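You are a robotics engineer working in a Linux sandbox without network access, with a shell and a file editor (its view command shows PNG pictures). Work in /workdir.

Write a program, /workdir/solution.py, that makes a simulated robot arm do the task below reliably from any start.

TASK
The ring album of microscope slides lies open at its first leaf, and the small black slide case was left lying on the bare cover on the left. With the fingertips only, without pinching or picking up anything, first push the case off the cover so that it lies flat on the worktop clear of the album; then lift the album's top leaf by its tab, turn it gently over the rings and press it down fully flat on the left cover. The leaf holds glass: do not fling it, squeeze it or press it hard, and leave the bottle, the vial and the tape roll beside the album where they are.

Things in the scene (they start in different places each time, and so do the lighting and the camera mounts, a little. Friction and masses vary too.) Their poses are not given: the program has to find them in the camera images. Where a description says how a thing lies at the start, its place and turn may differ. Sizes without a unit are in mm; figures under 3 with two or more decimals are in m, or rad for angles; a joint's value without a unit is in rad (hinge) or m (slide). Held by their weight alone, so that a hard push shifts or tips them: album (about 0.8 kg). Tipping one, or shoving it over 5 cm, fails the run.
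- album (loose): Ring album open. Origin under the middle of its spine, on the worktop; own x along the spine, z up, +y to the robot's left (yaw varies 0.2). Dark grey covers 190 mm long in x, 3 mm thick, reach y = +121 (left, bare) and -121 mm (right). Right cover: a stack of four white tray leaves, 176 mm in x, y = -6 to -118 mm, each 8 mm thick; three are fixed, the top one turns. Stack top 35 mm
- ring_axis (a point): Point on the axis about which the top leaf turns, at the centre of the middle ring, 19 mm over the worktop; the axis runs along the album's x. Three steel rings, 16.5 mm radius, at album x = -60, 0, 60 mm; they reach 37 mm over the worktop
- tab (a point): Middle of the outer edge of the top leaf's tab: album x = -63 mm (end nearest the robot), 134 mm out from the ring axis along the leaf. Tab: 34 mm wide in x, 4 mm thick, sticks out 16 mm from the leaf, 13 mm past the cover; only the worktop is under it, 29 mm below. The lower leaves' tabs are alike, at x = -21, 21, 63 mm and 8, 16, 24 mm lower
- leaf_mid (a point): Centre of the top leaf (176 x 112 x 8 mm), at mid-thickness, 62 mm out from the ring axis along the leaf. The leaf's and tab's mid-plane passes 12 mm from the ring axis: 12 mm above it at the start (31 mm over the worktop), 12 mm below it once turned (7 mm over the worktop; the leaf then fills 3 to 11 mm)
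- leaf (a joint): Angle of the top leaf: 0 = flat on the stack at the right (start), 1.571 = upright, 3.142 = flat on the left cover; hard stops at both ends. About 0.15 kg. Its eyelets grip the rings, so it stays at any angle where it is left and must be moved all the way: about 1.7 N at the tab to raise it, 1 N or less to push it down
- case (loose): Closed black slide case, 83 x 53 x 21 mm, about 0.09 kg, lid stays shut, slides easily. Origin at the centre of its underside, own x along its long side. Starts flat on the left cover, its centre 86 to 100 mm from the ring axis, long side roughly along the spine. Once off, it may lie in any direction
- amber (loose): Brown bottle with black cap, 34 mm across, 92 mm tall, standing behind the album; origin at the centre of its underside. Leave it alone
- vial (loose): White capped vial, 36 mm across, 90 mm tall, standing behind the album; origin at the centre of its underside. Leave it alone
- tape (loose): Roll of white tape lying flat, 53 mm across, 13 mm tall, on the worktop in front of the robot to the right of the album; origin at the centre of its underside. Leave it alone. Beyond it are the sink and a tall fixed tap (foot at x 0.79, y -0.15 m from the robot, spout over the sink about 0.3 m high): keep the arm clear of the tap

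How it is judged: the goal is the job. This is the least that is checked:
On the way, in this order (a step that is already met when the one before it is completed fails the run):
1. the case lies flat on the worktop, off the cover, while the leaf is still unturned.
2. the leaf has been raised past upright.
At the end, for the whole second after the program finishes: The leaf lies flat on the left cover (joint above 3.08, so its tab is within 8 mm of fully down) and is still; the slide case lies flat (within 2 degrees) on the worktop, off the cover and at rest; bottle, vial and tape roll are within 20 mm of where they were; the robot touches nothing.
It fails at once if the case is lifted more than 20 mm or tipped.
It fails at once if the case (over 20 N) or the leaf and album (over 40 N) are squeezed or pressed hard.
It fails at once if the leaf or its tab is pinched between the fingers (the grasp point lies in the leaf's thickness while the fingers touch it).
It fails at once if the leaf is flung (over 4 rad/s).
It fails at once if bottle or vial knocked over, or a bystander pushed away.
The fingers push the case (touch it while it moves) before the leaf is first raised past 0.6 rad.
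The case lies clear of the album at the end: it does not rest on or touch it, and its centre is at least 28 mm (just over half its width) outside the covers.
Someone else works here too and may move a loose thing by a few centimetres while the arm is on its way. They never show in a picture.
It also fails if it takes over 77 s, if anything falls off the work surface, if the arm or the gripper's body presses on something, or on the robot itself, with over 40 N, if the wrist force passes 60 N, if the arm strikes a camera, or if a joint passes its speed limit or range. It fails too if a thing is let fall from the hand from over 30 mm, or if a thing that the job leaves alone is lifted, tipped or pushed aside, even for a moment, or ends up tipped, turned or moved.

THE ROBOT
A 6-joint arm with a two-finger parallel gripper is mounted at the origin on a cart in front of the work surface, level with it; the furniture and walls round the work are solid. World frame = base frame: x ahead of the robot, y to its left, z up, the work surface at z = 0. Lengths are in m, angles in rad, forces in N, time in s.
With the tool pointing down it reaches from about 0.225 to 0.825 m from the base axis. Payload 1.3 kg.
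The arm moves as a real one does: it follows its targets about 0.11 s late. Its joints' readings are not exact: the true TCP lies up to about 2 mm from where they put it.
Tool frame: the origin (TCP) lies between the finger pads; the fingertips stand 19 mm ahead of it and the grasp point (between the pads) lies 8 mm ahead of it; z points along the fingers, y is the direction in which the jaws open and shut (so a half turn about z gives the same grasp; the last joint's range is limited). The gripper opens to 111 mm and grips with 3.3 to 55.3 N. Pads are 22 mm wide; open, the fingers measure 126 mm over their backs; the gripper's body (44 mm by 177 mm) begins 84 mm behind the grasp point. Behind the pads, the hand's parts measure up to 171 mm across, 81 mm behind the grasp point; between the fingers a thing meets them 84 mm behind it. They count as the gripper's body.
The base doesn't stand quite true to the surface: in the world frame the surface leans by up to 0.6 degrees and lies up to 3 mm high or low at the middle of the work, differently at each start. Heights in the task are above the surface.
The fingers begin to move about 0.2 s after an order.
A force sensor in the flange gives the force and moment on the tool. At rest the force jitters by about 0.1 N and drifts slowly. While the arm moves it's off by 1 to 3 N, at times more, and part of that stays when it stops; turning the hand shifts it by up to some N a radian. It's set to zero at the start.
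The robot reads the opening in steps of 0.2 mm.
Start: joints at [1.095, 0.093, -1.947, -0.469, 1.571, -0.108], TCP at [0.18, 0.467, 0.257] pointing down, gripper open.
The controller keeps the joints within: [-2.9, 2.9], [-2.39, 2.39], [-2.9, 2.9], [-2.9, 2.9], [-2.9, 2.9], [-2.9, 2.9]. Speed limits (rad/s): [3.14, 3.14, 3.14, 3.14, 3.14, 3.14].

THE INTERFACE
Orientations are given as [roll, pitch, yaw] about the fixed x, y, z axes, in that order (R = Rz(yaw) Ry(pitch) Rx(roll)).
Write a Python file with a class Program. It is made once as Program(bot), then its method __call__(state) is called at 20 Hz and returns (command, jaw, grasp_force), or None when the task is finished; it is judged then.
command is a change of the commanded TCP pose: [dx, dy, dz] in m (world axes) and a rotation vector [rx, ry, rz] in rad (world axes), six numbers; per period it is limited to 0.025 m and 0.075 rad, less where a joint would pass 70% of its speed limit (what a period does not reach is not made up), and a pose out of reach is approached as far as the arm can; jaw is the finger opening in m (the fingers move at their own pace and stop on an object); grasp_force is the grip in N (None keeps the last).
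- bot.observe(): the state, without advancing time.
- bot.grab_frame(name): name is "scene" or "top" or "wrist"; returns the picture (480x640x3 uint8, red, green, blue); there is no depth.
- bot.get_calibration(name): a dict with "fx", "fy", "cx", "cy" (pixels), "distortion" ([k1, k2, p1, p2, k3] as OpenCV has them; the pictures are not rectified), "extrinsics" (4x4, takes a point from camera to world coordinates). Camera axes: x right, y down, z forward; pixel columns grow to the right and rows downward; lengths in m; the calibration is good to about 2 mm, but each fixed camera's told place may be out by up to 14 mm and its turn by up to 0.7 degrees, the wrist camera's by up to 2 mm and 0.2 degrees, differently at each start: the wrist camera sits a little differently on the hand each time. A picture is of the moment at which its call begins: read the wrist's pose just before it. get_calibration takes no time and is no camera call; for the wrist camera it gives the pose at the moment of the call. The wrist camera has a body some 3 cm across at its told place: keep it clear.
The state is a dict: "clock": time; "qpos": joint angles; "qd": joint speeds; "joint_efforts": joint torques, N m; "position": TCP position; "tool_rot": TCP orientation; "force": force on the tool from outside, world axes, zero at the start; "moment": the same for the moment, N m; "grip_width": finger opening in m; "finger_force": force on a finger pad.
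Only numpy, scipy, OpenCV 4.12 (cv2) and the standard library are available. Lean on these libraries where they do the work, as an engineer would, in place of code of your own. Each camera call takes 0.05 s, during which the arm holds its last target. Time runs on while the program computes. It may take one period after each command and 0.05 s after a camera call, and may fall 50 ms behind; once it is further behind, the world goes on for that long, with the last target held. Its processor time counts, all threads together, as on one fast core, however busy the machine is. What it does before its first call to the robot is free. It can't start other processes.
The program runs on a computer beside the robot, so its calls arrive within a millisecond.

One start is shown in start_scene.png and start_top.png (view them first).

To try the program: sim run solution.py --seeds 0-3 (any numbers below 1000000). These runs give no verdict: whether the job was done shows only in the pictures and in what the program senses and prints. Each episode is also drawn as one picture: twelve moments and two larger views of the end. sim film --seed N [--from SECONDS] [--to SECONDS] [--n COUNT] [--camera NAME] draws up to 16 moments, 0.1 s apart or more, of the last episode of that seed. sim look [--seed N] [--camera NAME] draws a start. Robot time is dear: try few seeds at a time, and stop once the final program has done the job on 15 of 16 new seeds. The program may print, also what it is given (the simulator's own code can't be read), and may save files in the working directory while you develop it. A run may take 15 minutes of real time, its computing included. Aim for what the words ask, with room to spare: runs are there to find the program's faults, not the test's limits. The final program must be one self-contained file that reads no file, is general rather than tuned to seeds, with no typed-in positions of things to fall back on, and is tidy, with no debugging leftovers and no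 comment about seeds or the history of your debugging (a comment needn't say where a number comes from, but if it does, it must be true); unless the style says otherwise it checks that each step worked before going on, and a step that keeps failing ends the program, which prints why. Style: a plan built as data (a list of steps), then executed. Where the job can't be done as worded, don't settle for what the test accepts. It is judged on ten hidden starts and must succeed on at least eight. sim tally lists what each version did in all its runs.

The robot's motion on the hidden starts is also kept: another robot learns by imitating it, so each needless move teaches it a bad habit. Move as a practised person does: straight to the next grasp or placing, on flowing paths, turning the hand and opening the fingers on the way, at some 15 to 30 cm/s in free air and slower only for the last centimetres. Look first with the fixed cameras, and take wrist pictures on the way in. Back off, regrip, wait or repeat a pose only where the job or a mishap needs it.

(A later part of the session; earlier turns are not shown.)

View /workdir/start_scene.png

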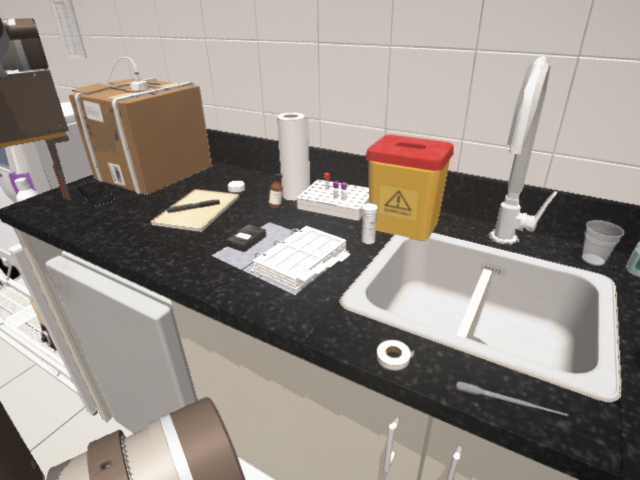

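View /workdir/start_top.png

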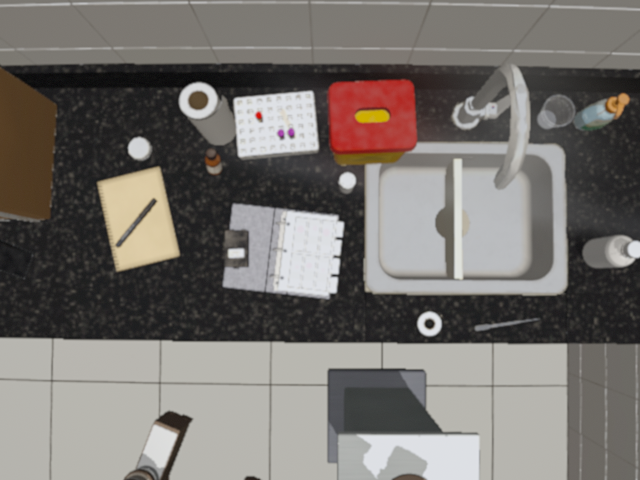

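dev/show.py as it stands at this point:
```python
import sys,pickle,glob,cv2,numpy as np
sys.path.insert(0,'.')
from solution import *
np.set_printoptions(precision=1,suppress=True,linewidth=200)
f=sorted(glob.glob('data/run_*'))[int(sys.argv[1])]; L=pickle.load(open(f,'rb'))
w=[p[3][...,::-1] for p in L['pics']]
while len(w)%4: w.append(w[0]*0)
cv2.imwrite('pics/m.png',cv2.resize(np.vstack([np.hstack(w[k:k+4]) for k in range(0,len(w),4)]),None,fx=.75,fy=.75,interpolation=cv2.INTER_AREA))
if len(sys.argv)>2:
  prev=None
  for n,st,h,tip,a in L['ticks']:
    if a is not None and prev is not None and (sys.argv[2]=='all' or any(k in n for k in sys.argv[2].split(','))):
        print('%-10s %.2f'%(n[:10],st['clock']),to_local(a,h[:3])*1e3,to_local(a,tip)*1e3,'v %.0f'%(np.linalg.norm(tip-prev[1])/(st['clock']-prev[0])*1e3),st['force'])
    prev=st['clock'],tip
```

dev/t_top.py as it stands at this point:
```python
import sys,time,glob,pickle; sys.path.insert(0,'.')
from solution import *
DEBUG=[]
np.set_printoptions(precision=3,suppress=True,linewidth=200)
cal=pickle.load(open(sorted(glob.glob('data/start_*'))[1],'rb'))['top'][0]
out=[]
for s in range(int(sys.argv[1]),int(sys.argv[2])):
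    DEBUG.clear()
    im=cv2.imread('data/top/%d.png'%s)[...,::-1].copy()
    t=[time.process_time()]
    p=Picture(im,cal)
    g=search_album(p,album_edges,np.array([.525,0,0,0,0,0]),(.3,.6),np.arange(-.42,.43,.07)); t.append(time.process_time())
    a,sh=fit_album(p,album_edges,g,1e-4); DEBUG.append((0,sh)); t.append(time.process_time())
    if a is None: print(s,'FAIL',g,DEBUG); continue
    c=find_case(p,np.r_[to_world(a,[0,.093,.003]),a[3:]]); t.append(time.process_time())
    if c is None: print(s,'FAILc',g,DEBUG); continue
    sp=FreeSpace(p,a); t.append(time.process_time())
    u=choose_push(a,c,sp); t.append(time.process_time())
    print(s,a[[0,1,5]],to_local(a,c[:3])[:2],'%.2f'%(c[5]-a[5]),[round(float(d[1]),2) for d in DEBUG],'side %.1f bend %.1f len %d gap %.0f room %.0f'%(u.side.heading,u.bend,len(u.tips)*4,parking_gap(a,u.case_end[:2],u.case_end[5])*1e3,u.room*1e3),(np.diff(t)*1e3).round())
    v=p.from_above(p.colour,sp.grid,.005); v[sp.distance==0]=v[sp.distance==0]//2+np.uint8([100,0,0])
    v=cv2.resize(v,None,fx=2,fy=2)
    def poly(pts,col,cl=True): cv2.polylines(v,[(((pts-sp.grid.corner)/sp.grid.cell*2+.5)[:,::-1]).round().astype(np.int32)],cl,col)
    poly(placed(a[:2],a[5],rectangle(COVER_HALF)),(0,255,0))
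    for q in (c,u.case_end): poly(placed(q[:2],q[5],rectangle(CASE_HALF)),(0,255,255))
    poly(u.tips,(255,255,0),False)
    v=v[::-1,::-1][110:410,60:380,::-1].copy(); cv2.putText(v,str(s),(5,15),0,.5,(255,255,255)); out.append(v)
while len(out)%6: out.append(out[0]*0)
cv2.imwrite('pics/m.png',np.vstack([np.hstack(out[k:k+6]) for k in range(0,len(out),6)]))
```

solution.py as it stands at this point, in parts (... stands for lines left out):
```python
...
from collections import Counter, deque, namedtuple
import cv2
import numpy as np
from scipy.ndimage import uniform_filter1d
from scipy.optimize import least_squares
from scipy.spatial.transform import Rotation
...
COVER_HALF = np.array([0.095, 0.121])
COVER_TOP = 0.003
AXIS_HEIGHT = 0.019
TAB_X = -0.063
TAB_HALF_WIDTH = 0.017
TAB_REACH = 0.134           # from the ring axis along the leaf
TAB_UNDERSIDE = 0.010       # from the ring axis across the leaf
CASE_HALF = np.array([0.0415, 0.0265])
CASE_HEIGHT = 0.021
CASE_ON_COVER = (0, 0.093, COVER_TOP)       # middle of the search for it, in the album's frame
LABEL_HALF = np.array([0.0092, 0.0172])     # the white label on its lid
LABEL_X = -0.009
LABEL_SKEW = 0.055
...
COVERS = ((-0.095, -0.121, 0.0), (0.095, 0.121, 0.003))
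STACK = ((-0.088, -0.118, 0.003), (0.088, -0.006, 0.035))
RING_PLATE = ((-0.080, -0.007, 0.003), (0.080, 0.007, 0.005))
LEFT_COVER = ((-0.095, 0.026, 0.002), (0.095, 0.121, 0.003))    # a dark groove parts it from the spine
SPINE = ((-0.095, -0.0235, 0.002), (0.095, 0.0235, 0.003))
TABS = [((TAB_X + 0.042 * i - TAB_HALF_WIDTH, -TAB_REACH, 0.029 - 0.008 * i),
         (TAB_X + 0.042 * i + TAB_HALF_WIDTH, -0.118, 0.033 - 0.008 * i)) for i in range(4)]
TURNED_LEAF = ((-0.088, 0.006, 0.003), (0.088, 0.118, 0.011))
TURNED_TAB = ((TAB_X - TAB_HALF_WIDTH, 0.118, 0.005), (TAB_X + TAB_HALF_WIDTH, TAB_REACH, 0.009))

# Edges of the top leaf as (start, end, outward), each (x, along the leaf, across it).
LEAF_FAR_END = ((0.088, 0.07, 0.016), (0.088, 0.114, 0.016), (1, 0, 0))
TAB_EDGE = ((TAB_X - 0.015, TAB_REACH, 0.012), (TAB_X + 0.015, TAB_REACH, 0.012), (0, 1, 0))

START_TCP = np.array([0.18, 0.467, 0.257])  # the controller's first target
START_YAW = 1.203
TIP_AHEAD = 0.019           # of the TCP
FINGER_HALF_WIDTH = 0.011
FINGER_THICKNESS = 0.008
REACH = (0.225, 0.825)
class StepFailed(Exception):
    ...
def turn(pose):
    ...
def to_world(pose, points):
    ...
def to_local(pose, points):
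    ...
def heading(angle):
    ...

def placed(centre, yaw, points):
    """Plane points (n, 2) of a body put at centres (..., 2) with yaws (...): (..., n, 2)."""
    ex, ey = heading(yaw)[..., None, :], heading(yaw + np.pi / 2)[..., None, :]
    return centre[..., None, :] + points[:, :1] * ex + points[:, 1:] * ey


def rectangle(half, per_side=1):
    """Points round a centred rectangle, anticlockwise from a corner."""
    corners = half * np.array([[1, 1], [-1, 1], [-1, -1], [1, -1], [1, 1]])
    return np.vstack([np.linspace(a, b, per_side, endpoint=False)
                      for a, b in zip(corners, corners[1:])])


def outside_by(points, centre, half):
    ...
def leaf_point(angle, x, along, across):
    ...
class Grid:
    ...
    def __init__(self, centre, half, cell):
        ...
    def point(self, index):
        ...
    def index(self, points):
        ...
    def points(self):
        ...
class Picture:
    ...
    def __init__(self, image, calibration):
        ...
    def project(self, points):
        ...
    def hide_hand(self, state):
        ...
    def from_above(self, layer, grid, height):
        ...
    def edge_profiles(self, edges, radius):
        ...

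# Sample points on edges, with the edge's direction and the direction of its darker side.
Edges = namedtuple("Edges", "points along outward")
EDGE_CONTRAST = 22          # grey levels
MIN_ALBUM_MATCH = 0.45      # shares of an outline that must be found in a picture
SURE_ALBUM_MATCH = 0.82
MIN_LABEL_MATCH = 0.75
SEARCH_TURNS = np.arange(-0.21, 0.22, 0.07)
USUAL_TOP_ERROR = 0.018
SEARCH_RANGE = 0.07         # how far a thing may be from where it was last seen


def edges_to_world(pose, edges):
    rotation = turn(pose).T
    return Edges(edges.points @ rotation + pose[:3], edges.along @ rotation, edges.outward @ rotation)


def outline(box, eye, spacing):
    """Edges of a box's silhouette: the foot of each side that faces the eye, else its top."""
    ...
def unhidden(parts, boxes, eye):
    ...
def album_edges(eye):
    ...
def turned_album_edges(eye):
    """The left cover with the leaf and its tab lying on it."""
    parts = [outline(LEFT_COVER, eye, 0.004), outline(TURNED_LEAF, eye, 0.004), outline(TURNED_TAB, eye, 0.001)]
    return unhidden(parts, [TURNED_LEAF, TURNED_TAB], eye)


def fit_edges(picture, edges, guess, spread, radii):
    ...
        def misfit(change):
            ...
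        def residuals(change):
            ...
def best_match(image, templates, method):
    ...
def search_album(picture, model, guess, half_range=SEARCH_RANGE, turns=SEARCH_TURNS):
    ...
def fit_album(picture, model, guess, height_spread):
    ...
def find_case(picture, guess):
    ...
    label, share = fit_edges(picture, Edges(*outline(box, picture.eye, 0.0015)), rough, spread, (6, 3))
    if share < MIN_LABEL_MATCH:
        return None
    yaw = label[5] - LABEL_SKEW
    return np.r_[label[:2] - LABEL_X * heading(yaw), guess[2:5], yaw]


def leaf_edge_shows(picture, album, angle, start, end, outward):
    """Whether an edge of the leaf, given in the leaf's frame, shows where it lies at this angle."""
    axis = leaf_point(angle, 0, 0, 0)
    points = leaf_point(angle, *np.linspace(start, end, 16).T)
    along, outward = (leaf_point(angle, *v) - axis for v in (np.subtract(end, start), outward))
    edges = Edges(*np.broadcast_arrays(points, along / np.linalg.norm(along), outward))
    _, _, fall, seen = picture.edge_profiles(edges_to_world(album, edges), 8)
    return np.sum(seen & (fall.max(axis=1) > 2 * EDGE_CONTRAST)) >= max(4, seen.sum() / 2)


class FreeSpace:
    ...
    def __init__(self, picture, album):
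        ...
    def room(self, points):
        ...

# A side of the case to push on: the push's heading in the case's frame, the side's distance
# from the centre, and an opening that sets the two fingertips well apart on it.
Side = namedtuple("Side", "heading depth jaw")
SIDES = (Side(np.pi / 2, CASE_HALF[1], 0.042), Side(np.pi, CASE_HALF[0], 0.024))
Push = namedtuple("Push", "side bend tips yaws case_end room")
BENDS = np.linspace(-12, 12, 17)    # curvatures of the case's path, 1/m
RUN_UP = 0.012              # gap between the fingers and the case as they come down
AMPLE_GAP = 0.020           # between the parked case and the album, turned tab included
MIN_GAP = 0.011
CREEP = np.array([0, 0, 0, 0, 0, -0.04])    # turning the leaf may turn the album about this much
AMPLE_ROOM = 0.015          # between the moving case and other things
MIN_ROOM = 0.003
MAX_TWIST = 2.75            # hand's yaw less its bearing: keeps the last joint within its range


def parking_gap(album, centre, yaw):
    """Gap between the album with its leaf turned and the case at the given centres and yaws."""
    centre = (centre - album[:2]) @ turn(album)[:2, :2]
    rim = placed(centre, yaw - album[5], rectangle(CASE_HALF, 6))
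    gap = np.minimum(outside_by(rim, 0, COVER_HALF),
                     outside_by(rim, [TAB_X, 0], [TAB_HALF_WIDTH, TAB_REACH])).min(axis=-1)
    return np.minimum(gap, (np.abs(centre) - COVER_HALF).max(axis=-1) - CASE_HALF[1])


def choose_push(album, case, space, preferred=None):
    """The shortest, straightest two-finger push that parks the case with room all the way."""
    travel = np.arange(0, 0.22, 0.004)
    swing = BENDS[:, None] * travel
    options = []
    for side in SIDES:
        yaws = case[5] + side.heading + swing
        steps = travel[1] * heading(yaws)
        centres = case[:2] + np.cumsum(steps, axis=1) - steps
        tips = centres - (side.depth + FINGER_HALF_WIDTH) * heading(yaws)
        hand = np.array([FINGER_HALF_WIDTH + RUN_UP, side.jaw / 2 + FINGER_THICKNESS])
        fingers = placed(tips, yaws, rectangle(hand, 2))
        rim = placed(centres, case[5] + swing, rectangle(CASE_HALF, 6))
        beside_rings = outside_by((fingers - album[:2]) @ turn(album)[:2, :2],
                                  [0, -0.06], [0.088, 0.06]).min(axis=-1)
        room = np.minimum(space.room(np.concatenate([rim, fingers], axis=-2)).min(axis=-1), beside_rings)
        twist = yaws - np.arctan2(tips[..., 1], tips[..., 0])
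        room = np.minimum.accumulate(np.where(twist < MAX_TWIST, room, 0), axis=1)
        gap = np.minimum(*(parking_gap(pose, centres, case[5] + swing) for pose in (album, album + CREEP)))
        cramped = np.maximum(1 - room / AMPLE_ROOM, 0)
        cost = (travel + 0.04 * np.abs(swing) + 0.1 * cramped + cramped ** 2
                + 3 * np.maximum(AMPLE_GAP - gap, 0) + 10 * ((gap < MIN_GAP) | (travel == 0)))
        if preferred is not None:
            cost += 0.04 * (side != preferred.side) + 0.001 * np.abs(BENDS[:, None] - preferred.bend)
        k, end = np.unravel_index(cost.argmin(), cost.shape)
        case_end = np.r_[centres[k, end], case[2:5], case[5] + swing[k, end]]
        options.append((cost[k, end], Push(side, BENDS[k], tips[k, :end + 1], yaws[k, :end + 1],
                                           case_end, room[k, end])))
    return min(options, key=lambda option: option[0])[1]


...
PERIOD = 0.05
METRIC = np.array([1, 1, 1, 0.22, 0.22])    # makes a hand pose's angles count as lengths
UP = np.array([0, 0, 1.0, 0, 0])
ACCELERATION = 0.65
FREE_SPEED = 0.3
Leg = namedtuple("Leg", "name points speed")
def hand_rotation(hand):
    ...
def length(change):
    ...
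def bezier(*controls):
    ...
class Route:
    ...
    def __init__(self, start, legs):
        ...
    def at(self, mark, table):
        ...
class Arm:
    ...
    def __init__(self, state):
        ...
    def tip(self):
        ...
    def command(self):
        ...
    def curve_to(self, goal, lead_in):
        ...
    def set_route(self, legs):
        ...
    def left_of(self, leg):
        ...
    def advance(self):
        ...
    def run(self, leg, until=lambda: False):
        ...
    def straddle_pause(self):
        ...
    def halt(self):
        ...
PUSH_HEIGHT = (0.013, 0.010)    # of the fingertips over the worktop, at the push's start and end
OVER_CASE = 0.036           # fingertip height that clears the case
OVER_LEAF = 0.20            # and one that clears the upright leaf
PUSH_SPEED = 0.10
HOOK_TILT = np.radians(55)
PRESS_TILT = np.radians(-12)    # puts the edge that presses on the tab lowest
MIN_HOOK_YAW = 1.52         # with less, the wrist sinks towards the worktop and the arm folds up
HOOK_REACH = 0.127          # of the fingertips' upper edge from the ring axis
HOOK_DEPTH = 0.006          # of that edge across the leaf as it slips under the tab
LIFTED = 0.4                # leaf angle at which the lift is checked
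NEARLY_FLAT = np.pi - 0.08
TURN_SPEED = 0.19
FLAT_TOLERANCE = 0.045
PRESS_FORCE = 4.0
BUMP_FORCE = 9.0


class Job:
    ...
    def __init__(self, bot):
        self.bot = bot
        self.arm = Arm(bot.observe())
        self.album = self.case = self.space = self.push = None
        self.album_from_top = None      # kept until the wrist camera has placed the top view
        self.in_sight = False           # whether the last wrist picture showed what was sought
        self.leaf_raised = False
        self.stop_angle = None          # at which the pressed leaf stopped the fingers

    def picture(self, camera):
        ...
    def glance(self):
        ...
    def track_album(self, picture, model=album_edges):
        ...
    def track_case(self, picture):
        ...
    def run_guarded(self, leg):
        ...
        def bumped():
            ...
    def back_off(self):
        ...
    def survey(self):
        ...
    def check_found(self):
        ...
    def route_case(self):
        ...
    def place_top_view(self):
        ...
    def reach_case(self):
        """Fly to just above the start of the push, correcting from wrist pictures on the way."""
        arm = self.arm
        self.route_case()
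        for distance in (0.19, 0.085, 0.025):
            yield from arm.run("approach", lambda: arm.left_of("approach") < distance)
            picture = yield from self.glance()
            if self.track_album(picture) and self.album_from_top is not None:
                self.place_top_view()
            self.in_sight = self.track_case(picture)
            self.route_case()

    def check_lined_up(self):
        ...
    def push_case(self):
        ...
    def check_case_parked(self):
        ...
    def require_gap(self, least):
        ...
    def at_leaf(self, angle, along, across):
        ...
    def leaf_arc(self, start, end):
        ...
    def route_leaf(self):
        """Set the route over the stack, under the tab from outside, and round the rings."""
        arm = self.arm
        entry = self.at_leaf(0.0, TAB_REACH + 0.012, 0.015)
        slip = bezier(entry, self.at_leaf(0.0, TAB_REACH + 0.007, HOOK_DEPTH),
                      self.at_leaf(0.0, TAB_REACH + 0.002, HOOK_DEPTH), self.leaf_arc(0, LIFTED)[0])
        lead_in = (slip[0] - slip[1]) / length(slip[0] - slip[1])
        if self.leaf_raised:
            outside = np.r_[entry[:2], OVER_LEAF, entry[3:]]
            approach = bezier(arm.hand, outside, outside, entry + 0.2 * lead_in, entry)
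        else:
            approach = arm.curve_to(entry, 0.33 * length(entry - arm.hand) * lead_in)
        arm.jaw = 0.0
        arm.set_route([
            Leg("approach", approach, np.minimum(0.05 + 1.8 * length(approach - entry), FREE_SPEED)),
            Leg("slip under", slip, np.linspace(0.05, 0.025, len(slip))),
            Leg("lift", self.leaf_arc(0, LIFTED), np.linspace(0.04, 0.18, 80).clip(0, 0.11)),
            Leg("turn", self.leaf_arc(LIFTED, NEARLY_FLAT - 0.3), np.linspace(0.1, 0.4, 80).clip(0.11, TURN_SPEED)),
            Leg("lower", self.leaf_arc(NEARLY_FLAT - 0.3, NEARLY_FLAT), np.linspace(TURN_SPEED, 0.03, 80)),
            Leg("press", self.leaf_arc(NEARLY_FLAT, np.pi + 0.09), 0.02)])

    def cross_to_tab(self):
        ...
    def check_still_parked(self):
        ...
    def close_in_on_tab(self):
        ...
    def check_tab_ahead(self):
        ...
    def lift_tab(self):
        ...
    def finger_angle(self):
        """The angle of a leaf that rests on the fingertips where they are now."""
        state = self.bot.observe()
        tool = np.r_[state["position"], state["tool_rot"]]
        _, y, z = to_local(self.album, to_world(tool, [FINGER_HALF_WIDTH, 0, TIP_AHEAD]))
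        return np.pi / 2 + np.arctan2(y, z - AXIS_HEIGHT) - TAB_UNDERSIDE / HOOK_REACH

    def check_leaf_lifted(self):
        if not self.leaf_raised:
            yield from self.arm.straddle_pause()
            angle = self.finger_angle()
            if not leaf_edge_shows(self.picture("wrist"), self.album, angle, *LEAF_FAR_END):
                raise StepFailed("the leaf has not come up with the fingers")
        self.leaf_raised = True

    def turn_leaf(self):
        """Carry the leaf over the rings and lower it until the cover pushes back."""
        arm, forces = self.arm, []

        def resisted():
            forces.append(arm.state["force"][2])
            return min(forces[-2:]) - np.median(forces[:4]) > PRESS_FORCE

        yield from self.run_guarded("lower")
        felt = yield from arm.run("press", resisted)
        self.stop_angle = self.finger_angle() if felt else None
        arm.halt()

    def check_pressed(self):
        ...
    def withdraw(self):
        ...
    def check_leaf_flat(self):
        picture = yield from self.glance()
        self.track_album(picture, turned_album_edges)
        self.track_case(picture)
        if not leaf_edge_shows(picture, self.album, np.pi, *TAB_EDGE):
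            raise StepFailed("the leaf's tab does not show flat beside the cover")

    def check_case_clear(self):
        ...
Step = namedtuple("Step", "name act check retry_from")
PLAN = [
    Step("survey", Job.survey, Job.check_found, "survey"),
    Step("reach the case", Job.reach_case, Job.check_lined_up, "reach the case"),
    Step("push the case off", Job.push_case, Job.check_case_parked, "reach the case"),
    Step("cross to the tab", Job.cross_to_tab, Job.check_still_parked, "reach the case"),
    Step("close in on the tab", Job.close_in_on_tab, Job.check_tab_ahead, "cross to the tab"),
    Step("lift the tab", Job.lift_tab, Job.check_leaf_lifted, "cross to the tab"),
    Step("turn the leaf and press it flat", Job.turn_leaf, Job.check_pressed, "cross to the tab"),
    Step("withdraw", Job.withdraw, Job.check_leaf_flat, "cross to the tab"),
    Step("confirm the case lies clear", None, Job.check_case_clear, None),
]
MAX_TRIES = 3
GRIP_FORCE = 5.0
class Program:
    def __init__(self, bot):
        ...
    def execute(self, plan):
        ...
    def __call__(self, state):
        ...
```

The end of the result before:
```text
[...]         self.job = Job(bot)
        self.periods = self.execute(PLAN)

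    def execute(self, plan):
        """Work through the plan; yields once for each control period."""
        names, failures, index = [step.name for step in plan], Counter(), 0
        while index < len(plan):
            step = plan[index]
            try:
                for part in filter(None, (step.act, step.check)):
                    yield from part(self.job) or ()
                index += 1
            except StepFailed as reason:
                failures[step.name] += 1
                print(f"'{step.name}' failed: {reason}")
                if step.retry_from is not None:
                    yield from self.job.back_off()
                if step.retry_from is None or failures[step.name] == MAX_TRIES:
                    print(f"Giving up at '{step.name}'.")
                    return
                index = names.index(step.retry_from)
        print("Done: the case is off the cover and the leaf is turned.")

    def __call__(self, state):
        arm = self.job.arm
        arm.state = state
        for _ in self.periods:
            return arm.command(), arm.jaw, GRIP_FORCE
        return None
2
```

```bash
cd /workdir; cat dev/ed.py - > dev/e1.py <<'E'
rep("TURNED_LEAF =","RINGS = np.array([(x, y) for x in (-0.06, 0, 0.06) for y in (-0.002, 0.008, 0.018)])    # seen from above\nTURNED_LEAF =")
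rep("RUN_UP = 0.012 ","RUN_UP = 0.010 ")
between("        beside_rings = outside_by","        twist = yaws",'''        room = np.minimum(space.room(np.concatenate([rim, fingers], axis=-2)).min(axis=-1),
                          RING_WEIGHT * ring_gap(album, tips, yaws, side.jaw))
''')
rep("def choose_push",'''def ring_gap(album, tips, yaws, jaw):
    """Gap between the rings and the two fingers, run-up included, at the given places and yaws."""
    offsets = placed(album[:2], album[5], RINGS) - tips[..., None, :]
    ahead, aside = (np.sum(offsets * heading(yaws + a)[..., None, :], axis=-1) for a in (0, np.pi / 2))
    centre = np.array([-RUN_UP, jaw + FINGER_THICKNESS]) / 2
    half = [FINGER_HALF_WIDTH + RUN_UP / 2, FINGER_THICKNESS / 2]
    return outside_by(np.stack([ahead, np.abs(aside)], axis=-1), centre, half).min(axis=-1)


def choose_push''')
rep("MIN_ROOM = 0.003\n","MIN_ROOM = 0.003\nRING_WEIGHT = 2.5           # the rings are known more exactly, so less room by them will do\n")
rep("def leaf_edge_shows(picture, album, angle, start, end, outward):","def leaf_edge_shows(picture, album, angle, edge, radius):")
rep("    axis = leaf_point(angle, 0, 0, 0)\n","    (start, end, outward), axis = edge, leaf_point(angle, 0, 0, 0)\n")
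rep("edges_to_world(album, edges), 8)","edges_to_world(album, edges), radius)")
rep("np.pi, *TAB_EDGE)","np.pi, TAB_EDGE, 8)")
between("    def check_leaf_lifted","    def turn_leaf",'''    def check_leaf_lifted(self):
        """The leaf's far end must show where the fingers hold it, or be gone from the stack."""
        if not self.leaf_raised:
            yield from self.arm.straddle_pause()
            angle, picture = self.finger_angle(), self.picture("wrist")
            if (leaf_edge_shows(picture, self.album, 0.0, LEAF_FAR_END, 3)
                    and not leaf_edge_shows(picture, self.album, angle, LEAF_FAR_END, 8)):
                raise StepFailed("the leaf has not come up with the fingers")
        self.leaf_raised = True

''')
s=s.replace("self.in_sight = False           # whether the last wrist picture showed what was sought","self.case_in_sight = False      # in the last wrist picture on the way to it").replace("self.in_sight","self.case_in_sight")
rep('''SEARCH_TURNS = np.arange(-0.21, 0.22, 0.07)
USUAL_TOP_ERROR = 0.018
SEARCH_RANGE = 0.07         # how far a thing may be from where it was last seen
''','''SEARCH_RANGE = 0.07         # how far a thing may be from where it was last seen
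SEARCH_TURNS = np.arange(-0.21, 0.22, 0.07)
USUAL_TOP_ERROR = 0.018     # between where the top camera and the wrist camera put a thing
''')
rep("    parts = [outline(LEFT_COVER, eye, 0.004), outline(TURNED_LEAF, eye, 0.004), outline(TURNED_TAB, eye, 0.001)]\n","    parts = [outline(LEFT_COVER, eye, 0.004), outline(TURNED_LEAF, eye, 0.004),\n             outline(TURNED_TAB, eye, 0.001)]\n")
between('            Leg("lift"','            Leg("press"','''            Leg("lift", self.leaf_arc(0, LIFTED), np.linspace(0.04, 0.18, 80).clip(0, LIFT_SPEED)),
            Leg("turn", self.leaf_arc(LIFTED, SLOWING),
                np.linspace(0.1, 0.4, 80).clip(LIFT_SPEED, TURN_SPEED)),
            Leg("lower", self.leaf_arc(SLOWING, NEARLY_FLAT), np.linspace(TURN_SPEED, 0.03, 80)),
''')
rep("NEARLY_FLAT = np.pi - 0.08\n","SLOWING = np.pi - 0.38      # and those from which it is slowed and from which it is pressed\nNEARLY_FLAT = np.pi - 0.08\nLIFT_SPEED = 0.11\n")
rep("def rectangle(half, per_side=1)","def rectangle(half, per_side)")
save()
E
python3 dev/e1.py; sed -i 's/rectangle(COVER_HALF)/rectangle(COVER_HALF,1)/; s/rectangle(CASE_HALF)/rectangle(CASE_HALF,1)/' dev/t_top.py
OMP_NUM_THREADS=1 python3 dev/t_top.py 0 180 > data/tt0.txt; tail -2 data/tt0.txt; sed 's/\[[^]]*\]$//' data/tt0.txt > data/tt.txt; awk '$(NF)<13 || /FAIL/' data/tt.txt; grep -c "side 3.1" data/tt.txt
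python3 - <<'E'
import pickle,glob,numpy as np,sys
sys.path.insert(0,'.')
from solution import *
for f in sorted(glob.glob('data/run_*'))[4:]:
    L=pickle.load(open(f,'rb')); T=L['ticks']
    X=[t for t in T if t[0].startswith('turn') and to_local(t[4],t[3])[2]>.020]
    if not X: continue
    F=np.array([t[1]['force'] for t in X]); o=['%.1f'%max(np.linalg.norm(F[i]-F[max(0,i-11)]) for i in range(len(F)))]
    for n,st,cal,im,a in L['pics'][1:]:
        if n!='wrist': continue
        _,y,z=to_local(a,to_world(np.r_[st['position'],st['tool_rot']],[.011,0,.019])); ang=np.pi/2+np.arctan2(y,z-.019)-.0787
        if .33<ang<.45 and np.hypot(y,z-.019)<.146 and abs(st['tool_rot'][1])>.9:
            p=Picture(im,cal); p.hide_hand(st); o.append(('flat',bool(leaf_edge_shows(p,a,0.,LEAF_FAR_END,3)),'raised',bool(leaf_edge_shows(p,a,ang,LEAF_FAR_END,8))))
    print(o)
E
sed -n '335,590p' solution.py; awk 'length>110' solution.py
```

```text
178 [0.486 0.324 0.026] [-0.009  0.094] 0.09 [0.75] side 1.6 bend -1.5 len 92 gap 23 room 25 [134.  24.  14.  15.  24.]
179 [ 0.503  0.348 -0.162] [0.016 0.085] 0.15 [0.84] side 3.1 bend -7.5 len 196 gap 20 room 21 [127.  25.  15.  14.  22.]
64 [ 0.482  0.312 -0.128] [0.022 0.086] 0.04 [0.73] side 1.6 bend 0.0 len 80 gap 12 room 12 
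160 [ 0.449  0.321 -0.016] [0.011 0.09 ] -0.19 [0.68] side 1.6 bend 1.5 len 80 gap 14 room 12 
44
['4.7', ('flat', False, 'raised', True)]
['4.7', ('flat', False, 'raised', True)]
['4.3', ('flat', False, 'raised', True)]
['3.4', ('flat', False, 'raised', True)]
['3.4', ('flat', False, 'raised', True)]
['3.4', ('flat', False, 'raised', True)]
['3.5', ('flat', False, 'raised', True)]
['4.5', ('flat', False, 'raised', True)]
['3.3', ('flat', False, 'raised', True)]
['3.3', ('flat', False, 'raised', True)]
['3.3', ('flat', False, 'raised', True)]
['4.1', ('flat', False, 'raised', True)]
['4.1', ('flat', False, 'raised', True)]
['4.0', ('flat', False, 'raised', True)]
['3.7', ('flat', False, 'raised', True)]
['3.2', ('flat', True, 'raised', False), ('flat', False, 'raised', True)]
class FreeSpace:
    """How far each spot near the album is from anything that is not bare, dark worktop."""

    def __init__(self, picture, album):
        self.grid = Grid(album, 0.4, 0.003)
        self.shift = np.zeros(2)    # where things are, less where this picture puts them
        colour = cv2.medianBlur(picture.from_above(picture.colour, self.grid, 0.005), 5)
        grey = cv2.cvtColor(colour, cv2.COLOR_RGB2GRAY)
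        contrast = cv2.morphologyEx(grey, cv2.MORPH_TOPHAT, np.ones((81, 81), np.uint8))
        rim = cv2.morphologyEx(grey, cv2.MORPH_GRADIENT, np.ones((3, 3), np.uint8)) > 35
        taken = (grey > 150) | (rim & (contrast > 55)) | (np.ptp(colour, axis=2) > 35)
        local = (self.grid.points() - album[:2]) @ turn(album)[:2, :2]
        taken &= outside_by(local, 0, COVER_HALF) > 0.015
        self.distance = self.grid.cell * cv2.distanceTransform(
            (~taken).astype(np.uint8), cv2.DIST_L2, cv2.DIST_MASK_PRECISE)

    def room(self, points):
        return self.distance[self.grid.index(points - self.shift)]


# ---------------------------------------------------------------- choosing the push

# A side of the case to push on: the push's heading in the case's frame, the side's distance
# from the centre, and an opening that sets the two fingertips well apart on it.
Side = namedtuple("Side", "heading depth jaw")
SIDES = (Side(np.pi / 2, CASE_HALF[1], 0.042), Side(np.pi, CASE_HALF[0], 0.024))
Push = namedtuple("Push", "side bend tips yaws case_end room")
BENDS = np.linspace(-12, 12, 17)    # curvatures of the case's path, 1/m
RUN_UP = 0.010              # gap between the fingers and the case as they come down
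AMPLE_GAP = 0.020           # between the parked case and the album, turned tab included
MIN_GAP = 0.011
CREEP = np.array([0, 0, 0, 0, 0, -0.04])    # turning the leaf may turn the album about this much
AMPLE_ROOM = 0.015          # between the moving case and other things
MIN_ROOM = 0.003
RING_WEIGHT = 2.5           # the rings are known more exactly, so less room by them will do
MAX_TWIST = 2.75            # hand's yaw less its bearing: keeps the last joint within its range


def parking_gap(album, centre, yaw):
    """Gap between the album with its leaf turned and the case at the given centres and yaws."""
    centre = (centre - album[:2]) @ turn(album)[:2, :2]
    rim = placed(centre, yaw - album[5], rectangle(CASE_HALF, 6))
    gap = np.minimum(outside_by(rim, 0, COVER_HALF),
                     outside_by(rim, [TAB_X, 0], [TAB_HALF_WIDTH, TAB_REACH])).min(axis=-1)
    return np.minimum(gap, (np.abs(centre) - COVER_HALF).max(axis=-1) - CASE_HALF[1])


def ring_gap(album, tips, yaws, jaw):
    """Gap between the rings and the two fingers, run-up included, at the given places and yaws."""
    offsets = placed(album[:2], album[5], RINGS) - tips[..., None, :]
    ahead, aside = (np.sum(offsets * heading(yaws + a)[..., None, :], axis=-1) for a in (0, np.pi / 2))
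    centre = np.array([-RUN_UP, jaw + FINGER_THICKNESS]) / 2
    half = [FINGER_HALF_WIDTH + RUN_UP / 2, FINGER_THICKNESS / 2]
    return outside_by(np.stack([ahead, np.abs(aside)], axis=-1), centre, half).min(axis=-1)


def choose_push(album, case, space, preferred=None):
    """The shortest, straightest two-finger push that parks the case with room all the way."""
    travel = np.arange(0, 0.22, 0.004)
    swing = BENDS[:, None] * travel
    options = []
    for side in SIDES:
        yaws = case[5] + side.heading + swing
        steps = travel[1] * heading(yaws)
        centres = case[:2] + np.cumsum(steps, axis=1) - steps
        tips = centres - (side.depth + FINGER_HALF_WIDTH) * heading(yaws)
        hand = np.array([FINGER_HALF_WIDTH + RUN_UP, side.jaw / 2 + FINGER_THICKNESS])
        fingers = placed(tips, yaws, rectangle(hand, 2))
        rim = placed(centres, case[5] + swing, rectangle(CASE_HALF, 6))
        room = np.minimum(space.room(np.concatenate([rim, fingers], axis=-2)).min(axis=-1),
                          RING_WEIGHT * ring_gap(album, tips, yaws, side.jaw))
        twist = yaws - np.arctan2(tips[..., 1], tips[..., 0])
        room = np.minimum.accumulate(np.where(twist < MAX_TWIST, room, 0), axis=1)
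        gap = np.minimum(*(parking_gap(pose, centres, case[5] + swing) for pose in (album, album + CREEP)))
        cramped = np.maximum(1 - room / AMPLE_ROOM, 0)
        cost = (travel + 0.04 * np.abs(swing) + 0.1 * cramped + cramped ** 2
                + 3 * np.maximum(AMPLE_GAP - gap, 0) + 10 * ((gap < MIN_GAP) | (travel == 0)))
        if preferred is not None:
            cost += 0.04 * (side != preferred.side) + 0.001 * np.abs(BENDS[:, None] - preferred.bend)
        k, end = np.unravel_index(cost.argmin(), cost.shape)
        case_end = np.r_[centres[k, end], case[2:5], case[5] + swing[k, end]]
        options.append((cost[k, end], Push(side, BENDS[k], tips[k, :end + 1], yaws[k, :end + 1],
                                           case_end, room[k, end])))
    return min(options, key=lambda option: option[0])[1]


# ---------------------------------------------------------------- moving

PERIOD = 0.05
METRIC = np.array([1, 1, 1, 0.22, 0.22])    # makes a hand pose's angles count as lengths
UP = np.array([0, 0, 1.0, 0, 0])
ACCELERATION = 0.65
FREE_SPEED = 0.3

Leg = namedtuple("Leg", "name points speed")


def hand_rotation(hand):
    return Rotation.from_euler("xyz", [np.pi, -hand[4], hand[3]])


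def length(change):
    return np.linalg.norm(change * METRIC, axis=-1)


def bezier(*controls):
    """Points along the Bezier curve with the given control points."""
    points, t = np.array(controls)[:, None], np.linspace(0, 1, 60)[:, None]
    while len(points) > 1:
        points = (1 - t) * points[:-1] + t * points[1:]
    return points[0]


class Route:
    """Legs joined into one path, with the speed that their limits, bends and the final stop allow."""

    def __init__(self, start, legs):
        points = np.vstack([start] + [leg.points for leg in legs])
        speeds = np.concatenate([np.broadcast_to(leg.speed, len(leg.points)) for leg in legs])
        marks = np.r_[0, np.cumsum(length(np.diff(points, axis=0)))]
        ends = np.cumsum([len(leg.points) for leg in legs])
        self.end_of = {leg.name: marks[end] for leg, end in zip(legs, ends)}
        self.marks, spacing = np.linspace(0, marks[-1], int(marks[-1] / 0.001) + 3, retstep=True)
        self.points = np.column_stack([np.interp(self.marks, marks, column) for column in points.T])
        self.directions = np.gradient(self.points, spacing, axis=0)
        bends = length(np.gradient(uniform_filter1d(self.directions, 7, axis=0), spacing, axis=0))
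        limits = speeds[np.clip(np.searchsorted(marks, self.marks) - 1, 0, len(speeds) - 1)]
        squared = np.minimum(limits ** 2, 1.3 * ACCELERATION / (bends + 1e-6))
        squared[-1] = 0
        gain = 2 * ACCELERATION * self.marks
        self.speeds = np.sqrt(np.abs(np.minimum.accumulate((squared + gain)[::-1])[::-1] - gain))

    def at(self, mark, table):
        return np.array([np.interp(mark, self.marks, column) for column in np.atleast_2d(table.T)])


class Arm:
    """Keeps the hand's commanded pose and moves it along a route that may be replaced on the way."""

    def __init__(self, state):
        self.state = state
        self.hand = np.r_[START_TCP - [0, 0, TIP_AHEAD], START_YAW, 0]
        self.jaw = state["grip_width"]
        self.sent = START_TCP, hand_rotation(self.hand)
        self.route, self.done, self.speed, self.stride = None, 0.0, 0.0, 1.0

    def tip(self):
        """Measured position of the point between the fingertips."""
        return to_world(np.r_[self.state["position"], self.state["tool_rot"]], [0, 0, TIP_AHEAD])

    def command(self):
        """The change that brings the controller's target to the hand's pose, within its limits."""
        rotation = hand_rotation(self.hand)
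        shift = self.hand[:3] - rotation.apply([0, 0, TIP_AHEAD]) - self.sent[0]
        twist = (rotation * self.sent[1].inv()).as_rotvec()
        excess = max(1, np.linalg.norm(shift) / 0.024, np.linalg.norm(twist) / 0.072)
        shift, twist = shift / excess, twist / excess
        self.sent = self.sent[0] + shift, Rotation.from_rotvec(twist) * self.sent[1]
        return np.r_[shift, twist]

    def curve_to(self, goal, lead_in):
        """A curve that carries on the present motion and reaches goal from goal + lead_in."""
        handle = 0.0
        if self.speed > 0:
            reach = min(length(goal - self.hand) / 3, 0.4 * self.speed)
            handle = reach * self.route.at(self.done, self.route.directions)
        return bezier(self.hand, self.hand + handle, goal + lead_in, goal)

    def set_route(self, legs):
        self.route, self.done = Route(self.hand, legs), 0.0

    def left_of(self, leg):
        """Distance still to go to the end of the named leg."""
        return self.route.end_of[leg] - self.done

    def advance(self):
        route, time, self.stride = self.route, self.stride * PERIOD, 1.0
        allowed = route.at(self.done + time * self.speed / 2, route.speeds)[0]
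        self.speed = min(self.speed + ACCELERATION * time, max(allowed, 0.01))
        self.done += time * self.speed
        self.hand = route.at(self.done, route.points)
        if self.done >= route.marks[-1]:
            self.speed = 0.0

    def run(self, leg, until=lambda: False):
        """Follow the route to the end of the named leg. Returns whether until() came first."""
        while self.left_of(leg) > 0:
            if until():
                return True
            self.advance()
            yield
        return False

    def straddle_pause(self):
        """Make up the period that a camera call costs, half before it and half after."""
        if self.speed > 0:
            self.stride = 1.5
            self.advance()
            yield
            self.stride = 1.5

    def halt(self):
        """Stop at the place the fingertips have actually reached."""
        self.hand, self.speed = np.r_[self.tip(), self.hand[3:]], 0.0


# ---------------------------------------------------------------- the steps

PUSH_HEIGHT = (0.013, 0.010)    # of the fingertips over the worktop, at the push's start and end
OVER_CASE = 0.036           # fingertip height that clears the case
OVER_LEAF = 0.20            # and one that clears the upright leaf
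PUSH_SPEED = 0.10
HOOK_TILT = np.radians(55)
PRESS_TILT = np.radians(-12)    # puts the edge that presses on the tab lowest
MIN_HOOK_YAW = 1.52         # with less, the wrist sinks towards the worktop and the arm folds up
HOOK_REACH = 0.127          # of the fingertips' upper edge from the ring axis
HOOK_DEPTH = 0.006          # of that edge across the leaf as it slips under the tab
LIFTED = 0.4                # leaf angle at which the lift is checked
SLOWING = np.pi - 0.38      # and those from which it is slowed and from which it is pressed
NEARLY_FLAT = np.pi - 0.08
LIFT_SPEED = 0.11
TURN_SPEED = 0.19
FLAT_TOLERANCE = 0.045
PRESS_FORCE = 4.0
BUMP_FORCE = 9.0


class Job:
    """What is known of the scene, and the actions and checks that the plan is made of."""

    def __init__(self, bot):
        self.bot = bot
        self.arm = Arm(bot.observe())
        self.album = self.case = self.space = self.push = None
        self.album_from_top = None      # kept until the wrist camera has placed the top view
        self.case_in_sight = False      # in the last wrist picture on the way to it
        self.leaf_raised = False
        self.stop_angle = None          # at which the pressed leaf stopped the fingers

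    def picture(self, camera):
        state, calibration = self.bot.observe(), self.bot.get_calibration(camera)
        picture = Picture(self.bot.grab_frame(camera), calibration)
        if camera == "wrist":
            picture.hide_hand(state)
        return picture

    def glance(self):
        """A wrist picture taken without stopping."""
        yield from self.arm.straddle_pause()
        return self.picture("wrist")

    def track_album(self, picture, model=album_edges):
        """Update the album's pose, also if it has been moved. Returns whether it was seen."""
        pose, share = fit_album(picture, model, self.album, 0.003)
        if share < SURE_ALBUM_MATCH:
            searched = fit_album(picture, model, search_album(picture, model, self.album), 0.003)
```

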